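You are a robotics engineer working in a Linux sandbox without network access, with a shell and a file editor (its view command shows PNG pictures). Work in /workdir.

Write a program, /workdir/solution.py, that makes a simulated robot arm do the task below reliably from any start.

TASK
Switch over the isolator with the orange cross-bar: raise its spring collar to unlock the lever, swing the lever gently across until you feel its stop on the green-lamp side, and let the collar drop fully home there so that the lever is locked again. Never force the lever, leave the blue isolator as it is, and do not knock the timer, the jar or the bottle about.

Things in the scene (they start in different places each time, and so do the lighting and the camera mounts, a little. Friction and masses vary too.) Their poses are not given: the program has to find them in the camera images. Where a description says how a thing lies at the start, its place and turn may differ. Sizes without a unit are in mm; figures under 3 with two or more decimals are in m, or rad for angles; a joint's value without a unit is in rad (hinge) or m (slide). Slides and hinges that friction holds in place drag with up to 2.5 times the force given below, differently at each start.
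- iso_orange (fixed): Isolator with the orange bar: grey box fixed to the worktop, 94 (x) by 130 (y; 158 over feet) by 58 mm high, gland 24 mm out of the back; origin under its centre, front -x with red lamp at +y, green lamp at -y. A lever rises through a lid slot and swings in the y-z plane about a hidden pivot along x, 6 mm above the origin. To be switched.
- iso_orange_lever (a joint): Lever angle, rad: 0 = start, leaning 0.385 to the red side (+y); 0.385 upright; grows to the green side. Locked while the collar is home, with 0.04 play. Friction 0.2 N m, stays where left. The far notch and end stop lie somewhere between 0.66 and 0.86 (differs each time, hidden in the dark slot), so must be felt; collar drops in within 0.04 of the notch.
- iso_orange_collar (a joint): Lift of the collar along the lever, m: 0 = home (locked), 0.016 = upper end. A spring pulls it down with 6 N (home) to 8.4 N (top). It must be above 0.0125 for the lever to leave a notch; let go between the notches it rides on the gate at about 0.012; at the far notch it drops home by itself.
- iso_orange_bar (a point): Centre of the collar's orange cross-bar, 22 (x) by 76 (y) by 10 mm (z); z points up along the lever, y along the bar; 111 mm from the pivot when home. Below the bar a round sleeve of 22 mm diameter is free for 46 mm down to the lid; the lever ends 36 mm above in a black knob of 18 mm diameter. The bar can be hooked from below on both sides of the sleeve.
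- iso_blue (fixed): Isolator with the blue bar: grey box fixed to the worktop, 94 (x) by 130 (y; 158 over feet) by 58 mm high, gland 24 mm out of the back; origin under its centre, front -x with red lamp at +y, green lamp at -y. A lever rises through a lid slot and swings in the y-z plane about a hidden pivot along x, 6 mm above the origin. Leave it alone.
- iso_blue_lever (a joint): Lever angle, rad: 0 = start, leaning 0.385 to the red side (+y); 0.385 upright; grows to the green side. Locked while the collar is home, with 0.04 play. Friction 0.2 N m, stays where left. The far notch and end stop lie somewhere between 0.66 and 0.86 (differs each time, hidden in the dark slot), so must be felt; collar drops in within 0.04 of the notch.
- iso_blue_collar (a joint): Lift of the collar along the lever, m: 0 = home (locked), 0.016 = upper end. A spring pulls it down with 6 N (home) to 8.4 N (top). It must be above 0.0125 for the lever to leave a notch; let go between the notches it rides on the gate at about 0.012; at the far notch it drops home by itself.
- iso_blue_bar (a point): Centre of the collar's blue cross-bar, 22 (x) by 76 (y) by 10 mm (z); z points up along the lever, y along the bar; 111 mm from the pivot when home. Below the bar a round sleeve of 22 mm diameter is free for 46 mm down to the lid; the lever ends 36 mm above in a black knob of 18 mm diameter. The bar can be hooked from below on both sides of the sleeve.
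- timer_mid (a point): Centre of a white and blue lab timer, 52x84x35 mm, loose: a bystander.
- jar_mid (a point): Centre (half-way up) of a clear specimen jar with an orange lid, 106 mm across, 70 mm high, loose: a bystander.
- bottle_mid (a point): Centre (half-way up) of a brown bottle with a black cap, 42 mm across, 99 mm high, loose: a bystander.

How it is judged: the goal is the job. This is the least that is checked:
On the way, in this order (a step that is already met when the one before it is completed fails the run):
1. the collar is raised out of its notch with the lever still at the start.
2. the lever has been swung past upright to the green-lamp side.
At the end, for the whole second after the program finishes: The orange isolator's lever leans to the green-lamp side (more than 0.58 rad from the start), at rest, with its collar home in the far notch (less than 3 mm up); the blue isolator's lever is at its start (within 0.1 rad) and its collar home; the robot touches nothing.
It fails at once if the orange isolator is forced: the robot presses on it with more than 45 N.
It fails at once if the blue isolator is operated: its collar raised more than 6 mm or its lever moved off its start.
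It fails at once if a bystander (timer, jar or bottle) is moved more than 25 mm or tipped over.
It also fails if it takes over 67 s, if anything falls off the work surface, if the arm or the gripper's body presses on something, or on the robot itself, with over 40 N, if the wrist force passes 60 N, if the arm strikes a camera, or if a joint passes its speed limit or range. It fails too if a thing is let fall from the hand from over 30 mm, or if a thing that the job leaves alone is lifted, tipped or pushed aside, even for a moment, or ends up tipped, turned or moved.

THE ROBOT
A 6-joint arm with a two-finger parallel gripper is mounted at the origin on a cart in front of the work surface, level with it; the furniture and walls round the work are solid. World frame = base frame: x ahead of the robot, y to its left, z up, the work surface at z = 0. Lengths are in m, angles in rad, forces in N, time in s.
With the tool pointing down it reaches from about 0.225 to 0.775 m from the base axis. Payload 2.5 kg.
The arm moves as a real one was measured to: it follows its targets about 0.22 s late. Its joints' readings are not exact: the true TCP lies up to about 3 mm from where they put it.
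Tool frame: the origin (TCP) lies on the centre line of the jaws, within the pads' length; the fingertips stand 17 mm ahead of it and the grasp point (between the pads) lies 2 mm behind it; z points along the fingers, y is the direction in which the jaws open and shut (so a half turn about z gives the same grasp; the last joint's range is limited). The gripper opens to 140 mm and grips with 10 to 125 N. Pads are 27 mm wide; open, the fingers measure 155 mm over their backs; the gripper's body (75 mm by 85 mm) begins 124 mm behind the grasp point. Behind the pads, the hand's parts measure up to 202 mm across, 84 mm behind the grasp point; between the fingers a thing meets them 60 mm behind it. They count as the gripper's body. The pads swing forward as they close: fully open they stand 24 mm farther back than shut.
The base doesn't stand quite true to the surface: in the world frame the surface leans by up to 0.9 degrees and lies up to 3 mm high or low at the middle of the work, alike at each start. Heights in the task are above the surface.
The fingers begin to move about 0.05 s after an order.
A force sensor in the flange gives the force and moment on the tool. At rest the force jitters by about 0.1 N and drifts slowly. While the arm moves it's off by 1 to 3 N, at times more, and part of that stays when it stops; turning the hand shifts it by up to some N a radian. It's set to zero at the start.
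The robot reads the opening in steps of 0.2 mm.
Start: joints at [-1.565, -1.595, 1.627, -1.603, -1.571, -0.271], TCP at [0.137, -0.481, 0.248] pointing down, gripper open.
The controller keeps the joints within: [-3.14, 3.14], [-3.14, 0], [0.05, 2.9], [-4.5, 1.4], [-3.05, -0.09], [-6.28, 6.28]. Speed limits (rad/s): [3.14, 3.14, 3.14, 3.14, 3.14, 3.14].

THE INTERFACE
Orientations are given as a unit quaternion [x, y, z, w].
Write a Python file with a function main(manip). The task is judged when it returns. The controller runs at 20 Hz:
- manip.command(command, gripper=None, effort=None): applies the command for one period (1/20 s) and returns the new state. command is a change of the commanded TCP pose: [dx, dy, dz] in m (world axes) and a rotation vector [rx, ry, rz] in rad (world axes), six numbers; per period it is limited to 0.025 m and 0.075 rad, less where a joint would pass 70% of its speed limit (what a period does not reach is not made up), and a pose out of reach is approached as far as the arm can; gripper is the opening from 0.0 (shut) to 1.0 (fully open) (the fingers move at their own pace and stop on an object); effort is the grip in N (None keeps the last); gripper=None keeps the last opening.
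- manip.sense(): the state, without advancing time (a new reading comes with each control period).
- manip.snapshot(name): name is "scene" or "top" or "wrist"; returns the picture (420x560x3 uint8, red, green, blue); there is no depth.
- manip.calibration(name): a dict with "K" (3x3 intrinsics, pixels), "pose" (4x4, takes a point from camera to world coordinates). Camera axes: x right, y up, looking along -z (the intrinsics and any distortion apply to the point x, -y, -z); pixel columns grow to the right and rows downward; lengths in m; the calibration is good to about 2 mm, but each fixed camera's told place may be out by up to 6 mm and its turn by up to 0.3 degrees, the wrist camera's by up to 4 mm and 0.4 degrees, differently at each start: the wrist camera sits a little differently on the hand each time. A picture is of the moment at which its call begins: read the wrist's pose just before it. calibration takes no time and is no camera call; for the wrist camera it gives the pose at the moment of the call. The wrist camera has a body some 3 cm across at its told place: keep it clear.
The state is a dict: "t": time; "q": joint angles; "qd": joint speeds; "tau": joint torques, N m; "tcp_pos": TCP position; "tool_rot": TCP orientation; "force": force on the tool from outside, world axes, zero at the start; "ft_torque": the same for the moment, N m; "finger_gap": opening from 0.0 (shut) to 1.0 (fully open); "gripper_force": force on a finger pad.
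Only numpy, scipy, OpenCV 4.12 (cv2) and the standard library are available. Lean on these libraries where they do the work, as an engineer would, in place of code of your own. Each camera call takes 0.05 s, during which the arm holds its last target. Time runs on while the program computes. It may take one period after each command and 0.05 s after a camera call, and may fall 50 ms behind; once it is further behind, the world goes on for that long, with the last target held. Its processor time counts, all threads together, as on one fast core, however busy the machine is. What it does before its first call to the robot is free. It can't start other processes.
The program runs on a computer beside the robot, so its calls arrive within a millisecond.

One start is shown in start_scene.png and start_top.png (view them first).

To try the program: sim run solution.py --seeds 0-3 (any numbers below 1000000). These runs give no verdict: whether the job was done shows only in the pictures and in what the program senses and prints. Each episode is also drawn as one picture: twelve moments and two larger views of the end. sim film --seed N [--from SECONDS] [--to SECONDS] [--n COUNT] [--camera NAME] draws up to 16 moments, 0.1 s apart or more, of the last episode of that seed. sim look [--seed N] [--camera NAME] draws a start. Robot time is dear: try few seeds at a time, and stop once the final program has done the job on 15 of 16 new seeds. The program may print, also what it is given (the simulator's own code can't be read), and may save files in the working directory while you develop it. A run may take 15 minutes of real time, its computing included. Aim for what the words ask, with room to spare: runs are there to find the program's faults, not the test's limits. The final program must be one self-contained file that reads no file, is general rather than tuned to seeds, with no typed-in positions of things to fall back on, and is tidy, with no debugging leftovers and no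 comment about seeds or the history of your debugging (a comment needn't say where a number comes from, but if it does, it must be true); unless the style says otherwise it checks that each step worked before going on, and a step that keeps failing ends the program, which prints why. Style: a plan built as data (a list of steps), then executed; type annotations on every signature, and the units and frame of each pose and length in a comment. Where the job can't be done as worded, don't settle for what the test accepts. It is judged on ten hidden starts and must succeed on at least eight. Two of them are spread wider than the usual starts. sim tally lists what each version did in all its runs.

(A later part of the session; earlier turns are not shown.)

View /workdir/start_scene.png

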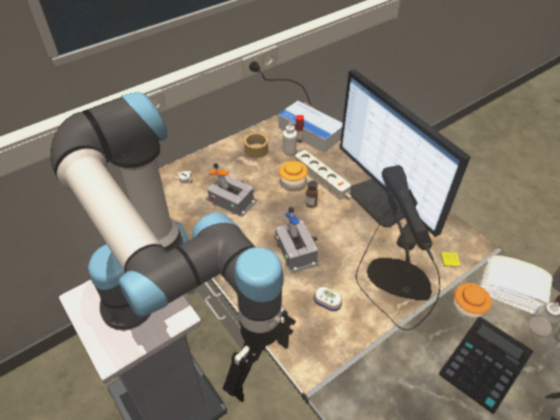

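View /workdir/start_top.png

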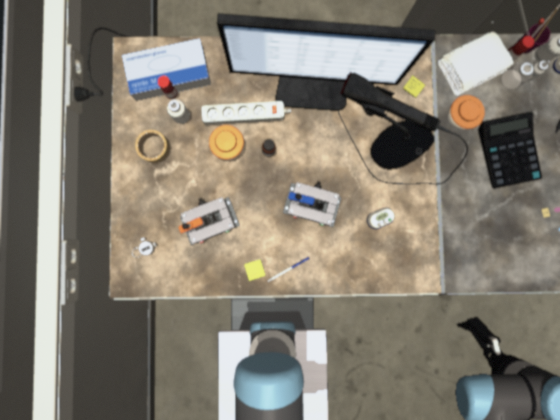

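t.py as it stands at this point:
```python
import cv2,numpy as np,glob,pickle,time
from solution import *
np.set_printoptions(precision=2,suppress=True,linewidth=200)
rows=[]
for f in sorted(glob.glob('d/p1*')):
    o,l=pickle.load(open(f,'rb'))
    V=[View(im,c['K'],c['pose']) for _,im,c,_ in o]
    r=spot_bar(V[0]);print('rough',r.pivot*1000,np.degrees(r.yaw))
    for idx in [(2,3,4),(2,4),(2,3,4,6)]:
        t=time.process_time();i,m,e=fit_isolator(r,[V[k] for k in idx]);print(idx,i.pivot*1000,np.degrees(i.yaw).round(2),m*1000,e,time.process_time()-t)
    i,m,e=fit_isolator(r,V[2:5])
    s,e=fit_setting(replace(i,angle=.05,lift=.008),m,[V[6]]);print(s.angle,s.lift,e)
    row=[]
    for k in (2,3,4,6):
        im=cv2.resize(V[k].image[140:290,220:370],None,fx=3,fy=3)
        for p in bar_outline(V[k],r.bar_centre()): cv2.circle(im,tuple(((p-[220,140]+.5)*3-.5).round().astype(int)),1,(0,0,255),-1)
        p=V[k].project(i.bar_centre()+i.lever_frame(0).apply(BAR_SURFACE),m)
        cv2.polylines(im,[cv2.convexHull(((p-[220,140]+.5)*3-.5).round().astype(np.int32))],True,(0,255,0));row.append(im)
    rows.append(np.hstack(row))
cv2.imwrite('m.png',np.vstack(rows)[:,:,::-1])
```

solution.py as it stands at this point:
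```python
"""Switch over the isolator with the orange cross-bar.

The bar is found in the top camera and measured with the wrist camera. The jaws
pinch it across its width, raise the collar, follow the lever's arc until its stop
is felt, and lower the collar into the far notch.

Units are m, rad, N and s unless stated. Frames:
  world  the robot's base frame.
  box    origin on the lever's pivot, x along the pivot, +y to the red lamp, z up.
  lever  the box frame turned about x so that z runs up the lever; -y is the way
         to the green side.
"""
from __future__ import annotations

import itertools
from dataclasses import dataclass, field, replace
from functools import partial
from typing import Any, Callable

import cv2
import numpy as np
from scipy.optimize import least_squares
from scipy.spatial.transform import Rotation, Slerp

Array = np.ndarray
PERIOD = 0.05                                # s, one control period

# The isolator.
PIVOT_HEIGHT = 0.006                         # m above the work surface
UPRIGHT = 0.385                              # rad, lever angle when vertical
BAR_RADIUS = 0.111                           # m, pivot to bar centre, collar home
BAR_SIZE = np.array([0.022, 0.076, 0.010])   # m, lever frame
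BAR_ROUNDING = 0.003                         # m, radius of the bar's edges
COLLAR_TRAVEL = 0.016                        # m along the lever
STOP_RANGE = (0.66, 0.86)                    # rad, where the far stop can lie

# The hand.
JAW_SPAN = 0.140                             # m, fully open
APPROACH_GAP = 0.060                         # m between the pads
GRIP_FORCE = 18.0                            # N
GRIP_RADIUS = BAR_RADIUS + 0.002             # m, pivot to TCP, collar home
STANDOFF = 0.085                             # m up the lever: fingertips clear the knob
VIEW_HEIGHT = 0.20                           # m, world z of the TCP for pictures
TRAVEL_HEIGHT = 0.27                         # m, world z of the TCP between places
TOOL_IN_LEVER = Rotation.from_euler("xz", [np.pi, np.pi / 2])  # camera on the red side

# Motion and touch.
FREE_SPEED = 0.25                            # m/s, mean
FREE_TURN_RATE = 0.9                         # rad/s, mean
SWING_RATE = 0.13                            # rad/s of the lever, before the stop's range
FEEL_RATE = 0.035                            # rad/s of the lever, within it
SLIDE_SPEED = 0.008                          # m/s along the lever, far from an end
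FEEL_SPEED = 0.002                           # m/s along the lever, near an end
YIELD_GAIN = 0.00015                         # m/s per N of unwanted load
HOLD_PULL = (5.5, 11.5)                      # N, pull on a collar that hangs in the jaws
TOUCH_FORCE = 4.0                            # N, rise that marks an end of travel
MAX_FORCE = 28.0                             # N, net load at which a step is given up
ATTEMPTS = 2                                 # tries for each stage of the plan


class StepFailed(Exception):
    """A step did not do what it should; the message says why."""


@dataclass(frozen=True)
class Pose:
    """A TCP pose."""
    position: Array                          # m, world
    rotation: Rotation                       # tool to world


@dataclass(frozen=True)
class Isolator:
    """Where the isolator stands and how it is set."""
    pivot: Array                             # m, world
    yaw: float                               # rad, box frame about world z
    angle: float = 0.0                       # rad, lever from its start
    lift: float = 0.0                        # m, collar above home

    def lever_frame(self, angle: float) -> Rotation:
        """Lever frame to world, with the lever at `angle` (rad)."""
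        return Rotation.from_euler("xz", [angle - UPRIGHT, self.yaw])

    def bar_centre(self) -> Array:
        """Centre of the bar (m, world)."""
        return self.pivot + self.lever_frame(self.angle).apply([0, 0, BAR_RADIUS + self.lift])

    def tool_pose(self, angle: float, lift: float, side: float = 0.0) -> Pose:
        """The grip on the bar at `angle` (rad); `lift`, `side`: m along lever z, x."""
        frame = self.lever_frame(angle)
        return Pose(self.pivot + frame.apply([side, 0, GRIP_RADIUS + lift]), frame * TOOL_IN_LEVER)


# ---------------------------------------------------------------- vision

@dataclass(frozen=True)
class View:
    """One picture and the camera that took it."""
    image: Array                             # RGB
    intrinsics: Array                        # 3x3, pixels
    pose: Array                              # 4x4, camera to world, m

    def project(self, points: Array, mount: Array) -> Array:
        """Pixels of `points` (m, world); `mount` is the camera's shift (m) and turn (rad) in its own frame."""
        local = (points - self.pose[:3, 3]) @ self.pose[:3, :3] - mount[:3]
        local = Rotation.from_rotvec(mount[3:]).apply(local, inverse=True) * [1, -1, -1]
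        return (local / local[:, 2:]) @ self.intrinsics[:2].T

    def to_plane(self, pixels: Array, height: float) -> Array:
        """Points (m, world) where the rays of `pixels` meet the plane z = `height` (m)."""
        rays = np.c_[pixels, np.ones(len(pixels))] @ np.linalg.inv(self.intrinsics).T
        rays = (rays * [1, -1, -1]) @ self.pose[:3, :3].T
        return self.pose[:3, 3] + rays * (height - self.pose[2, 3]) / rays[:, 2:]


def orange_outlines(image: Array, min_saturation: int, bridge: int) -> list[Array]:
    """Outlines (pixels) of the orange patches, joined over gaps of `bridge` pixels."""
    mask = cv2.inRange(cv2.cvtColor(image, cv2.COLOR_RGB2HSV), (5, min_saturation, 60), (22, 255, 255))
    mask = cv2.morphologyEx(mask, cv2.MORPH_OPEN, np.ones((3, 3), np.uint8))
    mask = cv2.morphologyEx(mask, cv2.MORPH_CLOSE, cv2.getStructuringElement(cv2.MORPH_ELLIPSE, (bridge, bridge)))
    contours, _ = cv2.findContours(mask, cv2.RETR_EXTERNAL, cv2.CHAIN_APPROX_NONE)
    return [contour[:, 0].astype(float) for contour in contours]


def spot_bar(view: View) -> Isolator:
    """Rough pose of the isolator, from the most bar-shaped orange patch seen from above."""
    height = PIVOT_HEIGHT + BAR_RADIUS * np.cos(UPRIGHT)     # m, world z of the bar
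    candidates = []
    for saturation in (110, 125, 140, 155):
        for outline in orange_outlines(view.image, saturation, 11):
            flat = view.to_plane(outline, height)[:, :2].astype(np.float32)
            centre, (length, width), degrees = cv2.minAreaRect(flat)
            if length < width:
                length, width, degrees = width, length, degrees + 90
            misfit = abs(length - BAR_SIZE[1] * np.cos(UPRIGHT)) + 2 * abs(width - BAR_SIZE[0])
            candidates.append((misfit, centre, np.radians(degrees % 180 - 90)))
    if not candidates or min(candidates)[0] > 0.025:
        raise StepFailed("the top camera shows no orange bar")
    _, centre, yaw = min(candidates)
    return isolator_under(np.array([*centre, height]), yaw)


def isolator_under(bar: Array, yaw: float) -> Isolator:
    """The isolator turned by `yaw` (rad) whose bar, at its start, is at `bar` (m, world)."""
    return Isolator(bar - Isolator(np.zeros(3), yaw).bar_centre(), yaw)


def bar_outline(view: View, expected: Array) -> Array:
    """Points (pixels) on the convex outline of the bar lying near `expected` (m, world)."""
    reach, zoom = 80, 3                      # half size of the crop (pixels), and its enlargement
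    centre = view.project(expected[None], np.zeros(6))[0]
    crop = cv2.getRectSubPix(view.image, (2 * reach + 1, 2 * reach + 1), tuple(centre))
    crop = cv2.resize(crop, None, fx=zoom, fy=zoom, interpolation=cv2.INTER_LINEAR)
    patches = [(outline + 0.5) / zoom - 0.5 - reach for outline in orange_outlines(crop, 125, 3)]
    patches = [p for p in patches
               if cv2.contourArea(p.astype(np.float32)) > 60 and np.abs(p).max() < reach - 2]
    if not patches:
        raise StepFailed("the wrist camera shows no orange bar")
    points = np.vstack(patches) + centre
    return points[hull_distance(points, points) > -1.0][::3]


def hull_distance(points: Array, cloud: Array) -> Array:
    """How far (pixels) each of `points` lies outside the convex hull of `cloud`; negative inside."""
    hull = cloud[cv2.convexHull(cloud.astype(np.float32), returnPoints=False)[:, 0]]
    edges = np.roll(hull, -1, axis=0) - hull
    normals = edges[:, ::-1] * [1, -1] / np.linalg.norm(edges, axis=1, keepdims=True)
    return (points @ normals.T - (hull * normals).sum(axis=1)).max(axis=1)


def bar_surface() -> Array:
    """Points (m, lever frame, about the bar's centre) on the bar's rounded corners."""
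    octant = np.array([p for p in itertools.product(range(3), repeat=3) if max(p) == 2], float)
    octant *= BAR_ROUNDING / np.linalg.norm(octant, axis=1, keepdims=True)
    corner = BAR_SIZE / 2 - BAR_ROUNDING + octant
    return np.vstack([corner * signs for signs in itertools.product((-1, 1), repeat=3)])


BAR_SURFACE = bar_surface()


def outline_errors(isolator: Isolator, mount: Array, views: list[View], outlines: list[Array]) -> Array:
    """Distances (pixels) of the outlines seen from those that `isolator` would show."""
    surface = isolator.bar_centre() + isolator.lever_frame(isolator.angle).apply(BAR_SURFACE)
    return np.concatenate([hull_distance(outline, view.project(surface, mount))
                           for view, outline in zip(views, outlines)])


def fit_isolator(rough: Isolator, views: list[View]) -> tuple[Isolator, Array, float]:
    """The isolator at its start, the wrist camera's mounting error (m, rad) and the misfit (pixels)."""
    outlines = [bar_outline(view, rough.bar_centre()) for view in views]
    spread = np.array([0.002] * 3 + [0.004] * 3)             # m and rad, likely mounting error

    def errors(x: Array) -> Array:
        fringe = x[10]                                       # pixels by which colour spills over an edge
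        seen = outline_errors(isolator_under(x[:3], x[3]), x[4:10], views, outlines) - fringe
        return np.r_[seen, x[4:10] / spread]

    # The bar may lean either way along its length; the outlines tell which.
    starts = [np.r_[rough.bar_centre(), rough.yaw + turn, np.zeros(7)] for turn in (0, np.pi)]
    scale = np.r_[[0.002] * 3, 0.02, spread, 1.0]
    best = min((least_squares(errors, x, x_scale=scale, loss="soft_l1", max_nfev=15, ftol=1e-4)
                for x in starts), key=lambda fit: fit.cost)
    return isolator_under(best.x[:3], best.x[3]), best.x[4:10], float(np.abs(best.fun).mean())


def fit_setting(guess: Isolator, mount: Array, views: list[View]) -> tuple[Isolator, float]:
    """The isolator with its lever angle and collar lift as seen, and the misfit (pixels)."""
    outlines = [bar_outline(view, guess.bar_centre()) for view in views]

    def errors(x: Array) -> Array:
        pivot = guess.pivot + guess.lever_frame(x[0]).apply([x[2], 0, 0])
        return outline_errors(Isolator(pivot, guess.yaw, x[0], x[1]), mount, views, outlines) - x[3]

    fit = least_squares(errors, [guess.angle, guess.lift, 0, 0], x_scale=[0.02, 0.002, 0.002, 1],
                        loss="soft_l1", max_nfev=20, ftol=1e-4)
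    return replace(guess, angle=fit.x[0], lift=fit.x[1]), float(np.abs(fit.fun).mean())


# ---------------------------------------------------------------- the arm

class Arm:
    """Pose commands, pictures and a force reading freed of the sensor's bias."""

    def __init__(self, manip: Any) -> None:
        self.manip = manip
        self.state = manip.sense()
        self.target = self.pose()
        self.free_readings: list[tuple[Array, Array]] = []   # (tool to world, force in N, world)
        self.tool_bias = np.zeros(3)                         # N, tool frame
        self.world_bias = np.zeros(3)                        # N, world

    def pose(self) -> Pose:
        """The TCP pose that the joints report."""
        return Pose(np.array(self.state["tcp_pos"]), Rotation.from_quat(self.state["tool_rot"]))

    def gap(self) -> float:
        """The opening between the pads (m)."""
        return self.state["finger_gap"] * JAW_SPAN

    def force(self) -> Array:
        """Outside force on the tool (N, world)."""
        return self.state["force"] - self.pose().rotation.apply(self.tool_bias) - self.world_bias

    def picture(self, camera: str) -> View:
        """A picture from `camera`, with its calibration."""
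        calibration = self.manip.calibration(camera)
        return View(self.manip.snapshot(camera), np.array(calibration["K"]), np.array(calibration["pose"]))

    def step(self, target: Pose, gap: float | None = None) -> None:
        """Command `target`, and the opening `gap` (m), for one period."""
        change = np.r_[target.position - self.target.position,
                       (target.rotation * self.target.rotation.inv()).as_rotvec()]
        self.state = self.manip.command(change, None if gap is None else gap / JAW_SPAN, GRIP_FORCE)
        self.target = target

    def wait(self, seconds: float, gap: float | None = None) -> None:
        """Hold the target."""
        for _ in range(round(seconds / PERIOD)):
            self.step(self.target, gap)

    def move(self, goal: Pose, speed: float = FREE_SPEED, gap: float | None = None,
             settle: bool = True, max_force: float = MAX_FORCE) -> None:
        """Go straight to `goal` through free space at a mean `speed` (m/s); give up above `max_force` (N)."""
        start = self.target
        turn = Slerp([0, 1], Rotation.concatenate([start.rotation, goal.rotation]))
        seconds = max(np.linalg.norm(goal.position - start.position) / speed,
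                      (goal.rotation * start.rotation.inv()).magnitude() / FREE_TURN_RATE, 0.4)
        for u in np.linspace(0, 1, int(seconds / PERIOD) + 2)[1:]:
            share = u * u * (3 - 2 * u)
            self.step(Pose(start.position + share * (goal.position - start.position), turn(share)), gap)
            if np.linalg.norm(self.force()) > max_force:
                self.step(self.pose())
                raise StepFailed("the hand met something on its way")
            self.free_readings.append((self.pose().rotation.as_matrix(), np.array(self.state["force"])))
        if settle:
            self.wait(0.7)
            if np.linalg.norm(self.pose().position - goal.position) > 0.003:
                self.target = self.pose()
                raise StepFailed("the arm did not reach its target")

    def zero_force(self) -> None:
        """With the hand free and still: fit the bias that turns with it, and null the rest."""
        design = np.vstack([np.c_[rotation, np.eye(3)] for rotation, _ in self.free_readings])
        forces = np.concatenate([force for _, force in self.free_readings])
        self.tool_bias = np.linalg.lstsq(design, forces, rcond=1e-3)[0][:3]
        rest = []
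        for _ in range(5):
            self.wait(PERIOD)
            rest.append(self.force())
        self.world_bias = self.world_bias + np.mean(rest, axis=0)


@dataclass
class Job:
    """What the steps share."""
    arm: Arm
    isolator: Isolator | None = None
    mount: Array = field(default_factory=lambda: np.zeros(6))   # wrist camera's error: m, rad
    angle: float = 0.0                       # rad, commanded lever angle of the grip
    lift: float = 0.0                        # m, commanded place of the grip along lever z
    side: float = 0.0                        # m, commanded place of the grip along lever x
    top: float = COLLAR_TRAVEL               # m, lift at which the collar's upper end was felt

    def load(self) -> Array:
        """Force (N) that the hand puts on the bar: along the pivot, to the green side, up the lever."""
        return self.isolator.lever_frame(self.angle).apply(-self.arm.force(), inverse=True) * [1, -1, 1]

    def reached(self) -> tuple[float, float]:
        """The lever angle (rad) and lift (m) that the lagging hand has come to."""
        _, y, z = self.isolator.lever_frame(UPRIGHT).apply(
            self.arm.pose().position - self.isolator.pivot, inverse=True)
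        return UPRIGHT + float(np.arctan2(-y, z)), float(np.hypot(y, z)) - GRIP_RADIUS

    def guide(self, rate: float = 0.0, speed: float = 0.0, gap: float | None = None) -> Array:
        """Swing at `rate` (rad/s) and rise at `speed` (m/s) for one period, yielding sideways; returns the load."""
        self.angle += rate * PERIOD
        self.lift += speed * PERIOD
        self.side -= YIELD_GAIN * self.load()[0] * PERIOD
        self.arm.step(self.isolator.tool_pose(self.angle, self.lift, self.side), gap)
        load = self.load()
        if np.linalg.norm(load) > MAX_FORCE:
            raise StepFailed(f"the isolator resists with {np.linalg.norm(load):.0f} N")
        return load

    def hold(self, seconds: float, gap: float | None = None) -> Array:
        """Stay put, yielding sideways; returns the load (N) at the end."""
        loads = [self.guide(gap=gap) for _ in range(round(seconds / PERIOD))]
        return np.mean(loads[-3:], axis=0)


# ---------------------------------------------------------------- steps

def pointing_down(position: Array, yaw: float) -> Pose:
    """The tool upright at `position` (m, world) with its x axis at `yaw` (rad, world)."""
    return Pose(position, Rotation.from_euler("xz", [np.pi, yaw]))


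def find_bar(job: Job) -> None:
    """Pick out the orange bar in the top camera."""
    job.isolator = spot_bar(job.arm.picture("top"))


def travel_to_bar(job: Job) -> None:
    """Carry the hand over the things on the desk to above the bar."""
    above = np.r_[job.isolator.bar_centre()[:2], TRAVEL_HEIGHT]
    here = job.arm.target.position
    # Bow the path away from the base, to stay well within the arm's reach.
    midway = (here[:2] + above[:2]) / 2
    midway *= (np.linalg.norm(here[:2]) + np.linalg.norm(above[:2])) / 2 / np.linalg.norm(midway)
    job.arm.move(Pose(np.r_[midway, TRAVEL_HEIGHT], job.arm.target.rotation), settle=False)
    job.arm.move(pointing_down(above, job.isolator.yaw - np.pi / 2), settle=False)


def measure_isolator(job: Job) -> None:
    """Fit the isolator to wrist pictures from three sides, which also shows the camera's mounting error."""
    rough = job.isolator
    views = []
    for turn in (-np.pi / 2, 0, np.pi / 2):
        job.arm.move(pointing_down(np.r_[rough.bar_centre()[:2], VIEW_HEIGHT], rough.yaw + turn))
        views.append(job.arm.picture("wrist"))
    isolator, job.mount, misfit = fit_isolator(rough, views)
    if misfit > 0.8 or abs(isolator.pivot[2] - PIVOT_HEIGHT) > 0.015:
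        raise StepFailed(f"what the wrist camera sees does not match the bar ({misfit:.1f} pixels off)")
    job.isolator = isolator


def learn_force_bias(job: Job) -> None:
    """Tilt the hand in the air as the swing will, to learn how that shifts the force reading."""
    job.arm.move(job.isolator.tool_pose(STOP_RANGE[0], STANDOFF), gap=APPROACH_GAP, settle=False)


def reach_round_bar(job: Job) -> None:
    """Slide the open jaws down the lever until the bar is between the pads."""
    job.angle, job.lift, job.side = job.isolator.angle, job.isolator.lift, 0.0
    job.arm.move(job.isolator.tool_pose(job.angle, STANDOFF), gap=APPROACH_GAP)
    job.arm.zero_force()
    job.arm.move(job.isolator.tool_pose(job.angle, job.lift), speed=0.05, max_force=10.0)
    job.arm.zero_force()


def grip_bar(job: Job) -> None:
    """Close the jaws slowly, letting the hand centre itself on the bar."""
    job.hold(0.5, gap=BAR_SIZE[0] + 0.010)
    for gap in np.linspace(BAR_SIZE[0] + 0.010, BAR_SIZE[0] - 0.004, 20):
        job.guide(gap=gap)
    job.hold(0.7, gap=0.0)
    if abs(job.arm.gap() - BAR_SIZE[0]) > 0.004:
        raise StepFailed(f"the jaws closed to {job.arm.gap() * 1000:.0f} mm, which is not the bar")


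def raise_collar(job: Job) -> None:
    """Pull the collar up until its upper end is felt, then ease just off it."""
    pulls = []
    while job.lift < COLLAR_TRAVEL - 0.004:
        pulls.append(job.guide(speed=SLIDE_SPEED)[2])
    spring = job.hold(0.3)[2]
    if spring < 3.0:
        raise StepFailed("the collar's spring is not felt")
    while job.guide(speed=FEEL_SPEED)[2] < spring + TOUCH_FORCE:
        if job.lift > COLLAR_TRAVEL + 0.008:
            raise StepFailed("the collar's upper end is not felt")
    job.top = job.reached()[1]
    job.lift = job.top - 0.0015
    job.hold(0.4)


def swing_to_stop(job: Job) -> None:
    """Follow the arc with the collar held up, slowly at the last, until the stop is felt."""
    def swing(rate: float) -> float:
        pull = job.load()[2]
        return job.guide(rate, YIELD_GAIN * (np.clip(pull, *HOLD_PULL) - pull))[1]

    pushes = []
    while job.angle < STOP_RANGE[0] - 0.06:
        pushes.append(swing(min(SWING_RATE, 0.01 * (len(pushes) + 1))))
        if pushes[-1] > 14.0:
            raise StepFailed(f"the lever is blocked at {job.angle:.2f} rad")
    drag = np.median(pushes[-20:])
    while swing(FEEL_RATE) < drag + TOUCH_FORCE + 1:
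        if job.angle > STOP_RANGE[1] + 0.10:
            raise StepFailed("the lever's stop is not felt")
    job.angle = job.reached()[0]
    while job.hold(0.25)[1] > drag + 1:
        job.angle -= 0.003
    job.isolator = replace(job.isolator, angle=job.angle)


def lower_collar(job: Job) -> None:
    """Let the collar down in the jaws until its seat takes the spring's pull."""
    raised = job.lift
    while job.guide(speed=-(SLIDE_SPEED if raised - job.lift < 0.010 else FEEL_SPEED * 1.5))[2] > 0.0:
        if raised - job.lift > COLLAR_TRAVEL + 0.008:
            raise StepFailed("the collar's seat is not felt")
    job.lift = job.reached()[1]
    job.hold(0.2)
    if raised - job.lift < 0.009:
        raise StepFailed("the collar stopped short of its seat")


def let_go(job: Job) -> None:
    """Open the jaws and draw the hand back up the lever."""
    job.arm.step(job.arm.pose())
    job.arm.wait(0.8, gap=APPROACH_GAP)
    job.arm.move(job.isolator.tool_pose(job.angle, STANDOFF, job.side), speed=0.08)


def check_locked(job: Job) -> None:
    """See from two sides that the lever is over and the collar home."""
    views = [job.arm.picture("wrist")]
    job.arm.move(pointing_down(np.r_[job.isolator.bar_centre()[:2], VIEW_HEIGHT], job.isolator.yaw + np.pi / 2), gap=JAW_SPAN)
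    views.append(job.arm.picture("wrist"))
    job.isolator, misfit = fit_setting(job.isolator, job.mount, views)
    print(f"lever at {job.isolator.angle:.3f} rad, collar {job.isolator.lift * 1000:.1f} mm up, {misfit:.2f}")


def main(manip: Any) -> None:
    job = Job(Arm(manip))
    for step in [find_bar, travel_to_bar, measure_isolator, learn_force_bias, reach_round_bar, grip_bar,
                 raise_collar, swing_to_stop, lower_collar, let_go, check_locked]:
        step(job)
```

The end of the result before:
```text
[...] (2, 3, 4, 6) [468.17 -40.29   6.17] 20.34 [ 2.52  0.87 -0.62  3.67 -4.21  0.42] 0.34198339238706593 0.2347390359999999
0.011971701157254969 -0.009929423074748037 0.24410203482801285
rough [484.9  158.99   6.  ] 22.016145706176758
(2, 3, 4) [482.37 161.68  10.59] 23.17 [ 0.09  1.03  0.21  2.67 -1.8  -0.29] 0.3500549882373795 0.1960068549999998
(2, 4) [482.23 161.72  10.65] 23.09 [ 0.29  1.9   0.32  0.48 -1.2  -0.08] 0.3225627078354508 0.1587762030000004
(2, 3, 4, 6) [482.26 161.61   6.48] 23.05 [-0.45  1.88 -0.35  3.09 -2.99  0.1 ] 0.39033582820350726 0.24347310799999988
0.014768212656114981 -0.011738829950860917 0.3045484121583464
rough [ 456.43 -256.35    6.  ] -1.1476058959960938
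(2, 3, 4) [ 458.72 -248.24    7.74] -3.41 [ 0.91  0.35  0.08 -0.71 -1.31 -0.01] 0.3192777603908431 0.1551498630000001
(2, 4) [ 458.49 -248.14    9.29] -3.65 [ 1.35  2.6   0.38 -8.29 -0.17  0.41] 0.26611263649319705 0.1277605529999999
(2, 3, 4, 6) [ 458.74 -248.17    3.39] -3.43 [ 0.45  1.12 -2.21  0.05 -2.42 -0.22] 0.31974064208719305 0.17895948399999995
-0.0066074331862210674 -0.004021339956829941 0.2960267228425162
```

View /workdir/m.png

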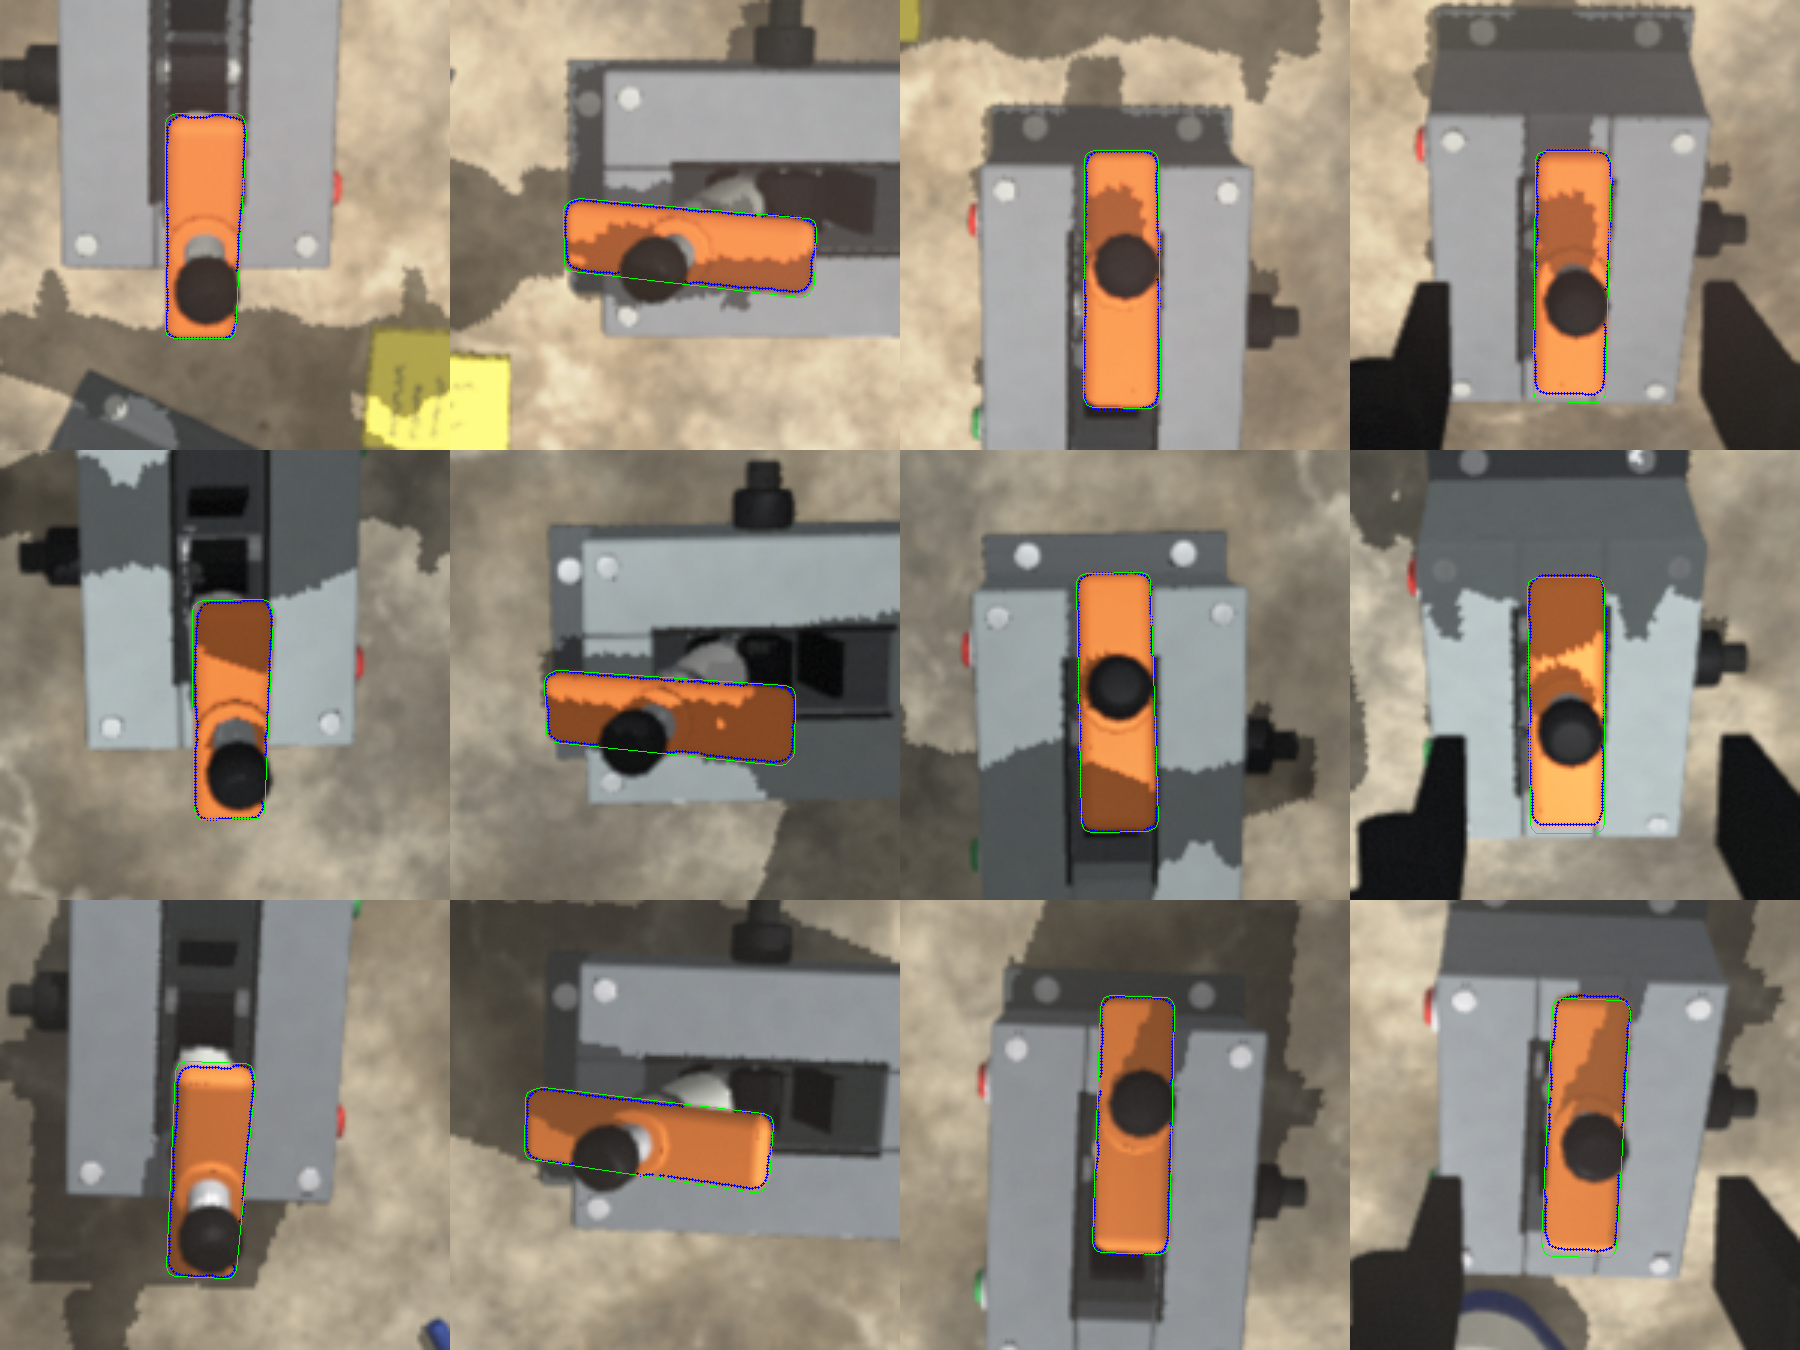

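```bash
cd /workdir; python3 - <<'E'
s=open('solution.py').read()
a=s.index('def orange_outlines');b=s.index('def spot_bar')
s=s[:a]+'''def disc(diameter: int) -> Array:
    """A round structuring element of `diameter` pixels."""
    return cv2.getStructuringElement(cv2.MORPH_ELLIPSE, (diameter, diameter))


def orange_mask(image: Array, min_saturation: int) -> Array:
    """The orange pixels, without specks."""
    mask = cv2.inRange(cv2.cvtColor(image, cv2.COLOR_RGB2HSV), (5, min_saturation, 60), (22, 255, 255))
    return cv2.morphologyEx(mask, cv2.MORPH_OPEN, disc(3))


def outlines_of(mask: Array) -> list[Array]:
    """Outer outlines (pixels) of the patches in `mask`."""
    contours, _ = cv2.findContours(mask, cv2.RETR_EXTERNAL, cv2.CHAIN_APPROX_NONE)
    return [contour[:, 0].astype(float) for contour in contours]


'''+s[b:]
s=s.replace('''        for outline in orange_outlines(view.image, saturation, 11):
''','''        # Closing joins the two halves that the knob cuts the bar into.
        for outline in outlines_of(cv2.morphologyEx(orange_mask(view.image, saturation), cv2.MORPH_CLOSE, disc(11))):
''')
s=s.replace('''    patches = [(outline + 0.5) / zoom - 0.5 - reach for outline in orange_outlines(crop, 125, 3)]
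''','''    # The edge is put half-way down the fall in colour, so that shade and background don't shift it.
    rough = orange_mask(crop, 125)
    colour = crop[..., 0].astype(np.float32) - crop[..., 2]
    halfway = (cv2.dilate(colour, disc(13)) + cv2.erode(colour, disc(13))) / 2
    mask = cv2.erode(rough, disc(7)) | np.where(colour > halfway, cv2.dilate(rough, disc(7)), 0)
    patches = [(outline + 0.5) / zoom - 0.5 - reach for outline in outlines_of(mask)]
''')
a=s.index('    for turn in (-np.pi / 2, 0, np.pi / 2):');b=s.index('    isolator, job.mount, misfit')
s=s[:a]+'''    above = np.r_[rough.bar_centre()[:2], VIEW_HEIGHT]
    for pose in (pointing_down(above, rough.yaw - np.pi / 2), pointing_down(above, rough.yaw),
                 rough.tool_pose(STOP_RANGE[0], STANDOFF), rough.tool_pose(0.0, STANDOFF)):
        job.arm.move(pose)
        views.append(job.arm.picture("wrist"))
'''+s[b:]
s=s.replace("measure_isolator, learn_force_bias,","measure_isolator,")
a=s.index('def learn_force_bias');b=s.index('def reach_round_bar')
s=s[:a]+s[b:]
open('solution.py','w').write(s)
E
python3 t.py
cat > devtail.py <<'E'

# ---- development logger
import pickle, time
_main = main
def main(manip):
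    log=[];pics=[];jobs=[];marks=[]
    oi=Job.__init__
    def ji(self,*a,**k): oi(self,*a,**k); jobs.append(self)
    Job.__init__=ji
    os_=Arm.step
    import sys
    def st(self,t,gap=None):
        os_(self,t,gap); j=jobs[0]
        f=sys._getframe(1); n=''
        while f:
            if 'job' in f.f_code.co_varnames[:1]: n=f.f_code.co_name
            f=f.f_back
        if not marks or marks[-1][0]!=n: marks.append((n,round(self.state['t'],2)))
        if j.isolator is not None: log.append((n,self.state,j.angle,j.lift,j.side,j.load(),j.reached(),j.isolator.pivot,j.isolator.yaw))
    Arm.step=st
    op=Arm.picture
    def pic(self,c):
        v=op(self,c);pics.append((c,v.image,v.intrinsics,v.pose));return v
    Arm.picture=pic
    try: _main(manip)
    finally:
        print(marks);i=jobs[0].isolator
        if i: print('iso',i.pivot.round(4),round(i.yaw,3),'mount',(jobs[0].mount*1000).round(1))
        name=f'd/r_{time.time_ns()}.pkl';print(name)
        pickle.dump((log,pics),open(name,'wb'))
E
cat > plot.py <<'E'
import pickle,sys,glob,numpy as np,cv2
fs=sorted(glob.glob('d/r_*'))[-int(sys.argv[1]):] if sys.argv[1].isdigit() else sys.argv[1:]
rows=[]
for f in fs:
    log,_=pickle.load(open(f,'rb'));k=[i for i,l in enumerate(log) if l[0].startswith('grip')]
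    if not k: continue
    log=log[k[0]-20:];W,H=1500,380;im=np.full((H,W,3),255,np.uint8);t=np.array([l[1]['t'] for l in log]);X=(t-t[0])/(t[-1]-t[0])*(W-40)+30
    Y=lambda v:H-(np.array(v)+10)*H/40
    for v in range(-10,30,5): cv2.line(im,(0,int(Y(v))),(W,int(Y(v))),(220,)*3);cv2.putText(im,str(v),(0,int(Y(v))),0,.4,(0,0,0))
    for i,l in enumerate(log):
        if i==0 or l[0]!=log[i-1][0]: cv2.line(im,(int(X[i]),0),(int(X[i]),H),(200,)*3);cv2.putText(im,f'{l[0]} {t[i]:.1f}',(int(X[i]),12+12*(i%2)),0,.4,(0,0,0))
    for v,c in [([l[5][0] for l in log],(0,0,255)),([l[5][1] for l in log],(0,160,0)),([l[5][2] for l in log],(255,0,0)),([l[6][1]*1000 for l in log],(0,0,0)),([l[6][0]*25 for l in log],(0,170,230)),([l[4]*1000 for l in log],(200,0,200)),([l[1]['gripper_force'] for l in log],(150,150,150))]:
        cv2.polylines(im,[np.c_[X,Y(v)].astype(np.int32)],False,c,1,cv2.LINE_AA)
    rows.append(im)
cv2.imwrite('m.png',np.vstack(rows))
E
cat solution.py devtail.py > dev.py; sim run dev.py --seeds 0-1; python3 plot.py 2
```

View /workdir/m.png

```text
rough [463.35 -35.42   6.  ] 19.431161880493168
(2, 3, 4) [468.17 -40.38   7.46] 20.4 [ 3.3   1.15  0.23  1.96 -1.65  0.24] 0.24705309530226882 0.191458425
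(2, 4) [468.07 -40.36   8.11] 20.31 [ 3.52  1.81  0.31 -0.42 -1.05  0.38] 0.1992971673512382 0.13849114400000007
(2, 3, 4, 6) [468.21 -40.4    5.85] 20.35 [ 3.06  1.62  0.07  1.78 -2.07  0.61] 0.24651373927603049 0.2796636579999998
0.009203301520757158 -0.005493445933512112 0.16185967968739326
rough [484.9  158.99   6.  ] 22.016149520874023
(2, 3, 4) [482.23 161.61   9.69] 23.12 [ 0.16  0.77  0.16  4.53 -1.09 -0.14] 0.24751824207418804 0.19917600300000027
(2, 4) [482.09 161.65   9.88] 23.0 [ 0.42  1.76  0.31  1.51 -0.33  0.14] 0.20094208904816174 0.13212567699999989
(2, 3, 4, 6) [482.16 161.58   6.66] 23.04 [-0.07  1.26 -0.47  5.31 -1.44  0.23] 0.25947538391499714 0.22636046200000015
0.0056217423449649116 -0.006755931104482397 0.20340880925109028
rough [ 455.3  -256.28    6.  ] -3.6156539916992183
(2, 3, 4) [ 458.81 -248.13    4.83] -3.43 [ 0.64  0.99  0.21 -0.22 -1.31 -0.04] 0.2305494596473635 0.1536523599999997
(2, 4) [ 458.75 -248.01    5.42] -3.45 [ 0.66  1.47  0.27 -1.64 -1.42 -0.04] 0.1898540703465871 0.1337842290000002
(2, 3, 4, 6) [ 458.84 -248.11    3.48] -3.43 [ 0.52  1.26 -1.25 -0.03 -1.62 -0.02] 0.22855030983480562 0.23424067799999992
-0.006604297166695871 0.000639677564116195 0.17807199436065732
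seed 0: ran (38.58 s, 0.08 s of it while the program computed)
  peaks (forces smoothed over 0.04 s; joint_speed as a share of its limit): {'wrist_N': 14.34, 'joint_speed': 0.5}
  printed:
    lever at 0.710 rad, collar -2.1 mm up, 0.29
    [('travel_to_bar', 0.1), ('measure_isolator', 3.45), ('reach_round_bar', 11.28), ('grip_bar', 15.33), ('raise_collar', 17.53), ('swing_to_stop', 22.48), ('lower_collar', 31.43), ('let_go', 33.48), ('check_locked', 36.13)]
    iso [0.4816 0.1616 0.008 ] 0.389 mount [  0.1   1.7  -1.    3.   -1.4 -12.9]
    d/r_1799219713055215543.pkl
seed 1: ran (42.45 s, 0.15 s of it while the program computed)
  peaks (forces smoothed over 0.04 s; joint_speed as a share of its limit): {'wrist_N': 14.5, 'joint_speed': 0.49}
  printed:
    lever at 0.816 rad, collar -0.5 mm up, 0.31
    [('travel_to_bar', 0.1), ('measure_isolator', 2.6), ('reach_round_bar', 10.5), ('grip_bar', 14.55), ('raise_collar', 16.75), ('swing_to_stop', 21.55), ('lower_collar', 33.65), ('let_go', 37.25), ('check_locked', 39.95)]
    iso [ 0.4674 -0.0404  0.007 ] 0.339 mount [  3.2   1.5   0.8   1.5  -1.9 -14.8]
    d/r_1799219714980650950.pkl
seed 0 drawn, picture: /workdir/pics/film_7_0.png
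seed 1 drawn, picture: /workdir/pics/film_7_1.png
2 run
```

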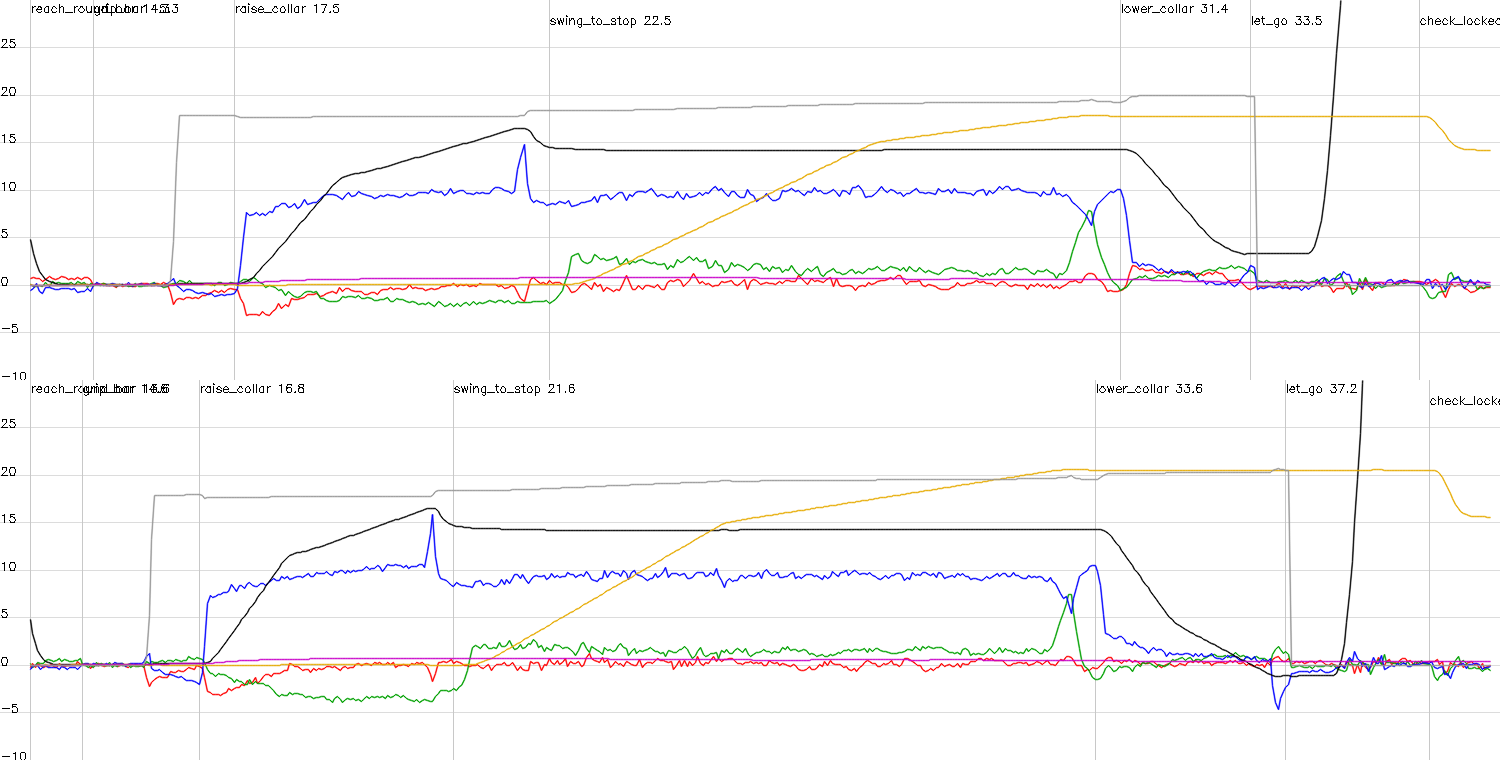

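View /workdir/pics/film_7_0.png

```bash
cd /workdir; for s in $(seq 30 101); do sim look --seed $s --camera top; done | tail -1
cat > t2.py <<'E'
import cv2,numpy as np,glob,pickle,re
from solution import *
c=pickle.load(open(sorted(glob.glob('d/p0*'))[0],'rb'))['top'][1]
T=[];Y=[]
for f in sorted(glob.glob('pics/look_*'),key=lambda s:int(re.findall(r'\d+',s)[0])):
    im=cv2.imread(f);v=View(im[:,:,::-1].copy(),c['K'],c['pose'])
    try:i=spot_bar(v)
    except StepFailed as e: print(f,e);continue
    Y.append([*i.pivot[:2],np.degrees(i.yaw)])
    p=v.project(i.bar_centre()+i.lever_frame(0).apply(BAR_SURFACE),np.zeros(6));m=p.mean(0)
    t=cv2.resize(cv2.getRectSubPix(im,(50,50),tuple(m)),None,fx=3,fy=3,interpolation=cv2.INTER_CUBIC)
    cv2.polylines(t,[cv2.convexHull(((p-m)*3+74.5).round().astype(np.int32))],True,(0,255,0));T.append(t)
Y=np.array(Y);print(Y.min(0),Y.max(0),[(k+6,y.round(2)) for k,y in enumerate(Y) if abs(y[2])>28 or y[0]>.58 or y[0]<.36 or abs(y[1])>.27])
T+= [T[0]*0]*(-len(T)%12)
cv2.imwrite('m.png',np.vstack([np.hstack(T[i:i+12]) for i in range(0,len(T),12)]))
E
python3 t2.py
```

View /workdir/m.png

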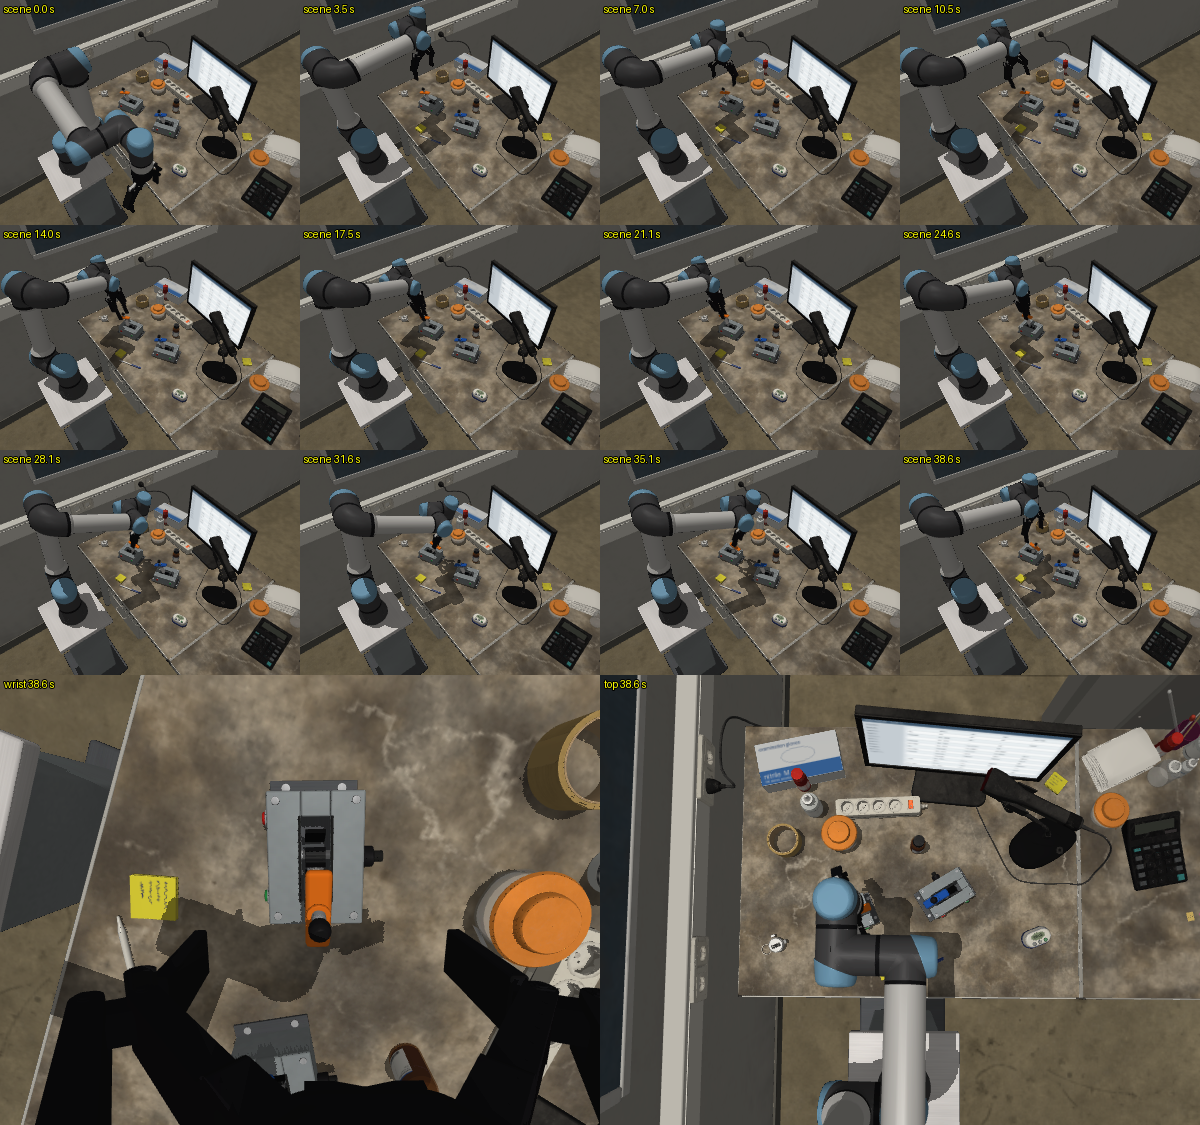

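```text
picture: /workdir/pics/look_103.png
[  0.35165898  -0.27270119 -39.05780411] [ 0.59341606  0.27586253 35.33131027] [(6, array([  0.57,   0.22, -34.74])), (19, array([ 0.59, -0.14,  1.51])), (37, array([ 0.52,  0.28, -4.12])), (48, array([ 0.46,  0.25, 35.33])), (73, array([ 0.35,  0.25, -4.11])), (75, array([  0.36,  -0.25, -39.06])), (80, array([ 0.55, -0.17, 28.62])), (86, array([ 0.45,  0.13, 29.21])), (87, array([  0.37,  -0.27, -15.13]))]
```

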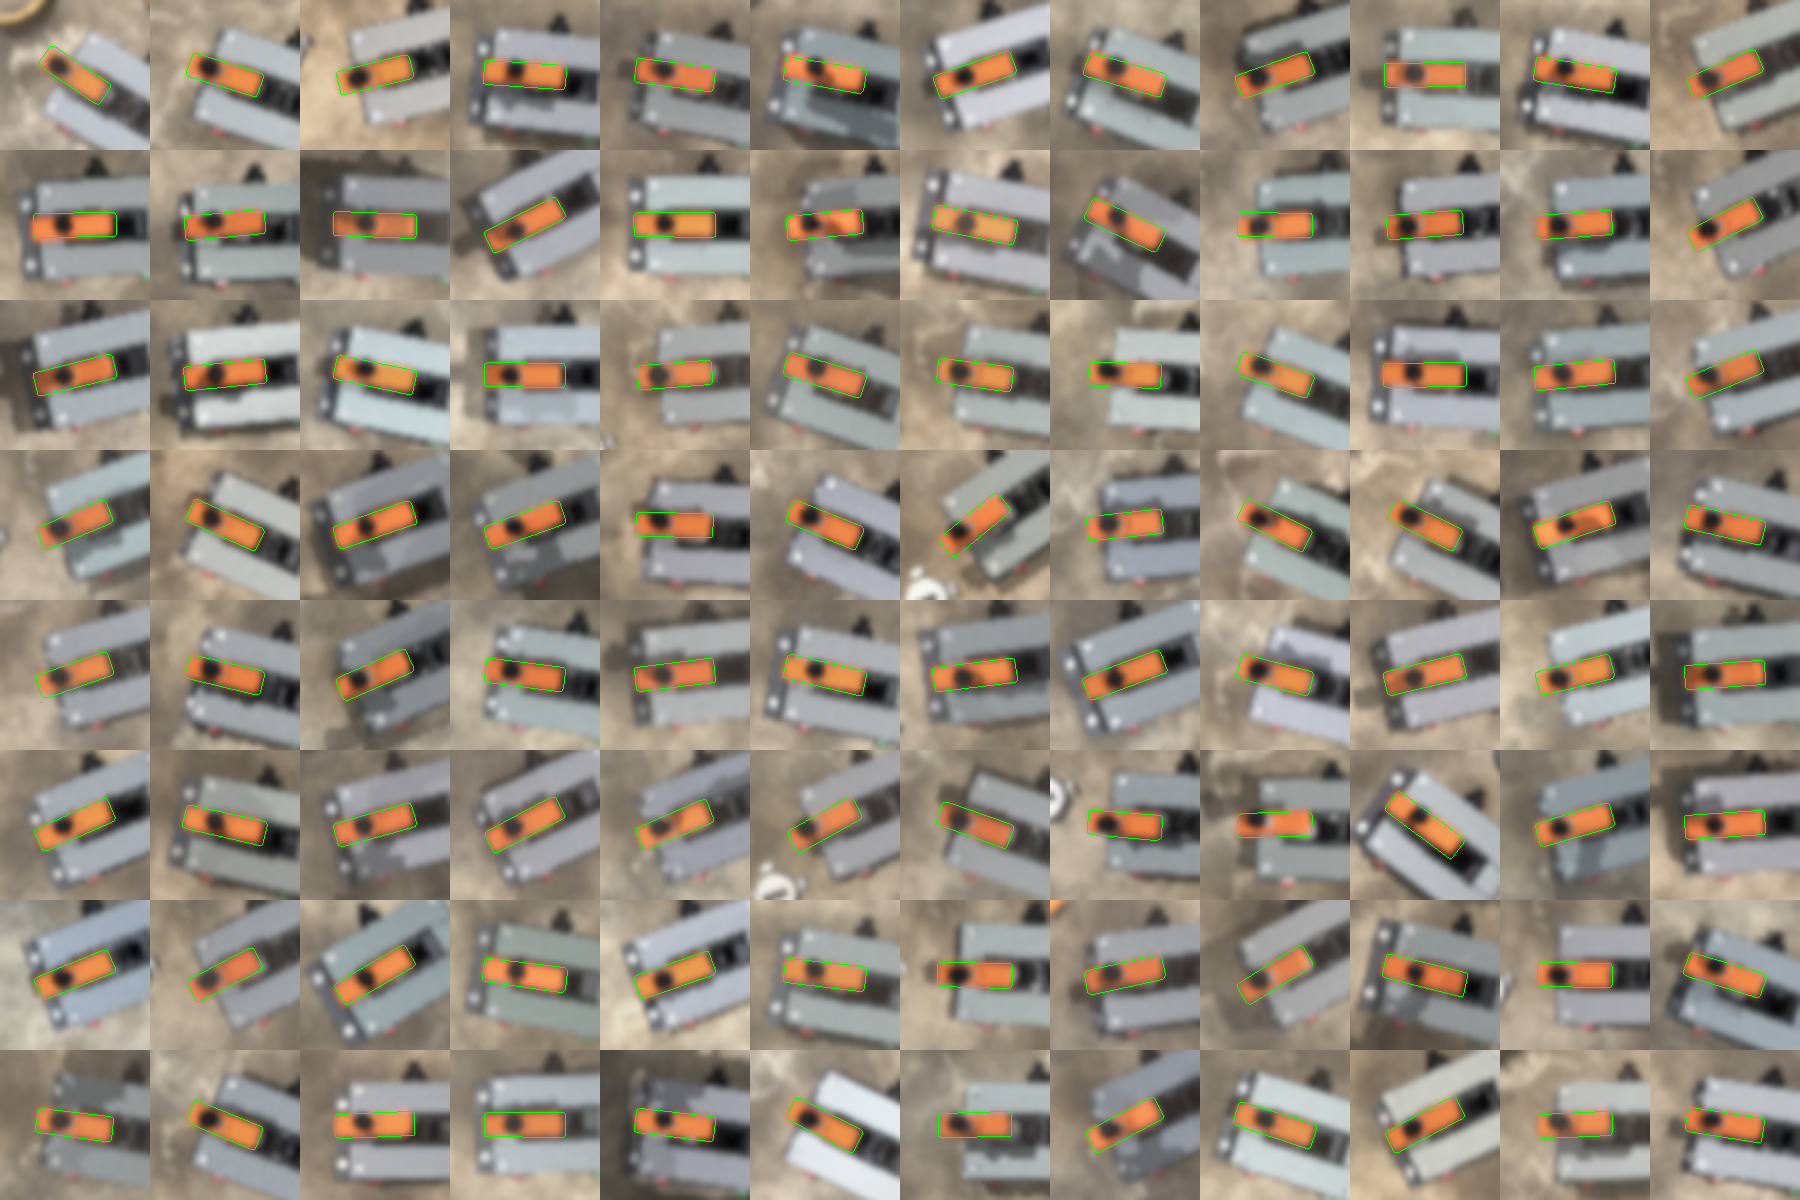

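```bash
cd /workdir; cat > t3.py <<'E'
import cv2,numpy as np,glob,pickle,re
from solution import *
c=pickle.load(open(sorted(glob.glob('d/p0*'))[0],'rb'))['top'][1]
A=[]
for f in sorted(glob.glob('pics/look_*'),key=lambda s:int(re.findall(r'\d+',s)[0])):
    im=cv2.imread(f);v=View(im[:,:,::-1].copy(),c['K'],c['pose']);C=[];hsv=cv2.cvtColor(im,cv2.COLOR_BGR2HSV)
    for sat in (110,125,140,155):
        for o in outlines_of(cv2.morphologyEx(orange_mask(v.image,sat),cv2.MORPH_CLOSE,disc(11))):
            ce,(l,w),d=cv2.minAreaRect(v.to_plane(o,.109)[:,:2].astype(np.float32));l,w=max(l,w),min(l,w)
            m=cv2.fillConvexPoly(np.zeros(im.shape[:2],np.uint8),cv2.convexHull(o.astype(np.int32)),1)
            ring=(cv2.dilate(m,disc(17))>0)&(cv2.dilate(m,disc(7))==0)
            C.append((abs(l-.0704)+2*abs(w-.022),*ce,(hsv[...,1][ring]<35).mean(),*np.median(hsv[m>0],0)))
    C=np.array(sorted(C));o=C[np.linalg.norm(C[:,1:3]-C[0,1:3],axis=1)>.05][0];A.append(np.r_[C[0],o])
A=np.array(A);np.set_printoptions(precision=3,suppress=True,linewidth=200)
print(A.min(0),A.max(0),sep='\n');print(A[np.argsort(A[:,7])[:10]])
E
python3 t3.py
```

```text
[  0.      0.352  -0.232   0.566   9.    136.5   164.      0.004   0.623  -0.606   0.      9.    109.5    65.   ]
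[  0.015   0.593   0.317   0.936  14.    175.    223.      0.153   0.781   0.316   1.     22.    156.5   248.   ]
[[  0.001   0.48    0.092   0.726  11.    169.5   196.      0.004   0.648   0.295   0.     18.    109.5   159.   ]
 [  0.005   0.393  -0.229   0.909  14.    142.    209.      0.011   0.683   0.13    0.     21.    133.    225.   ]
 [  0.005   0.394   0.261   0.64   10.    162.    199.      0.012   0.657   0.117   0.     14.    153.    235.   ]
 [  0.002   0.433   0.288   0.619  10.    159.    203.      0.014   0.623   0.288   0.     18.    112.    158.   ]
 [  0.002   0.504  -0.039   0.765  10.    165.5   196.      0.014   0.671   0.097   0.     14.    154.    232.   ]
 [  0.005   0.473  -0.181   0.84   11.    169.    195.      0.016   0.645   0.265   0.     18.    110.    149.   ]
 [  0.003   0.508  -0.14    0.806  10.    154.    202.      0.021   0.713  -0.571   0.     13.    154.    217.5  ]
 [  0.002   0.466  -0.088   0.839  10.    161.    164.      0.022   0.669   0.191   0.     14.    152.    233.   ]
 [  0.002   0.459   0.146   0.693  11.    151.    186.      0.023   0.714  -0.564   0.     13.    155.    220.   ]
 [  0.009   0.355   0.289   0.634  10.    163.    189.      0.025   0.668   0.125   0.     14.    156.    223.   ]]
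```

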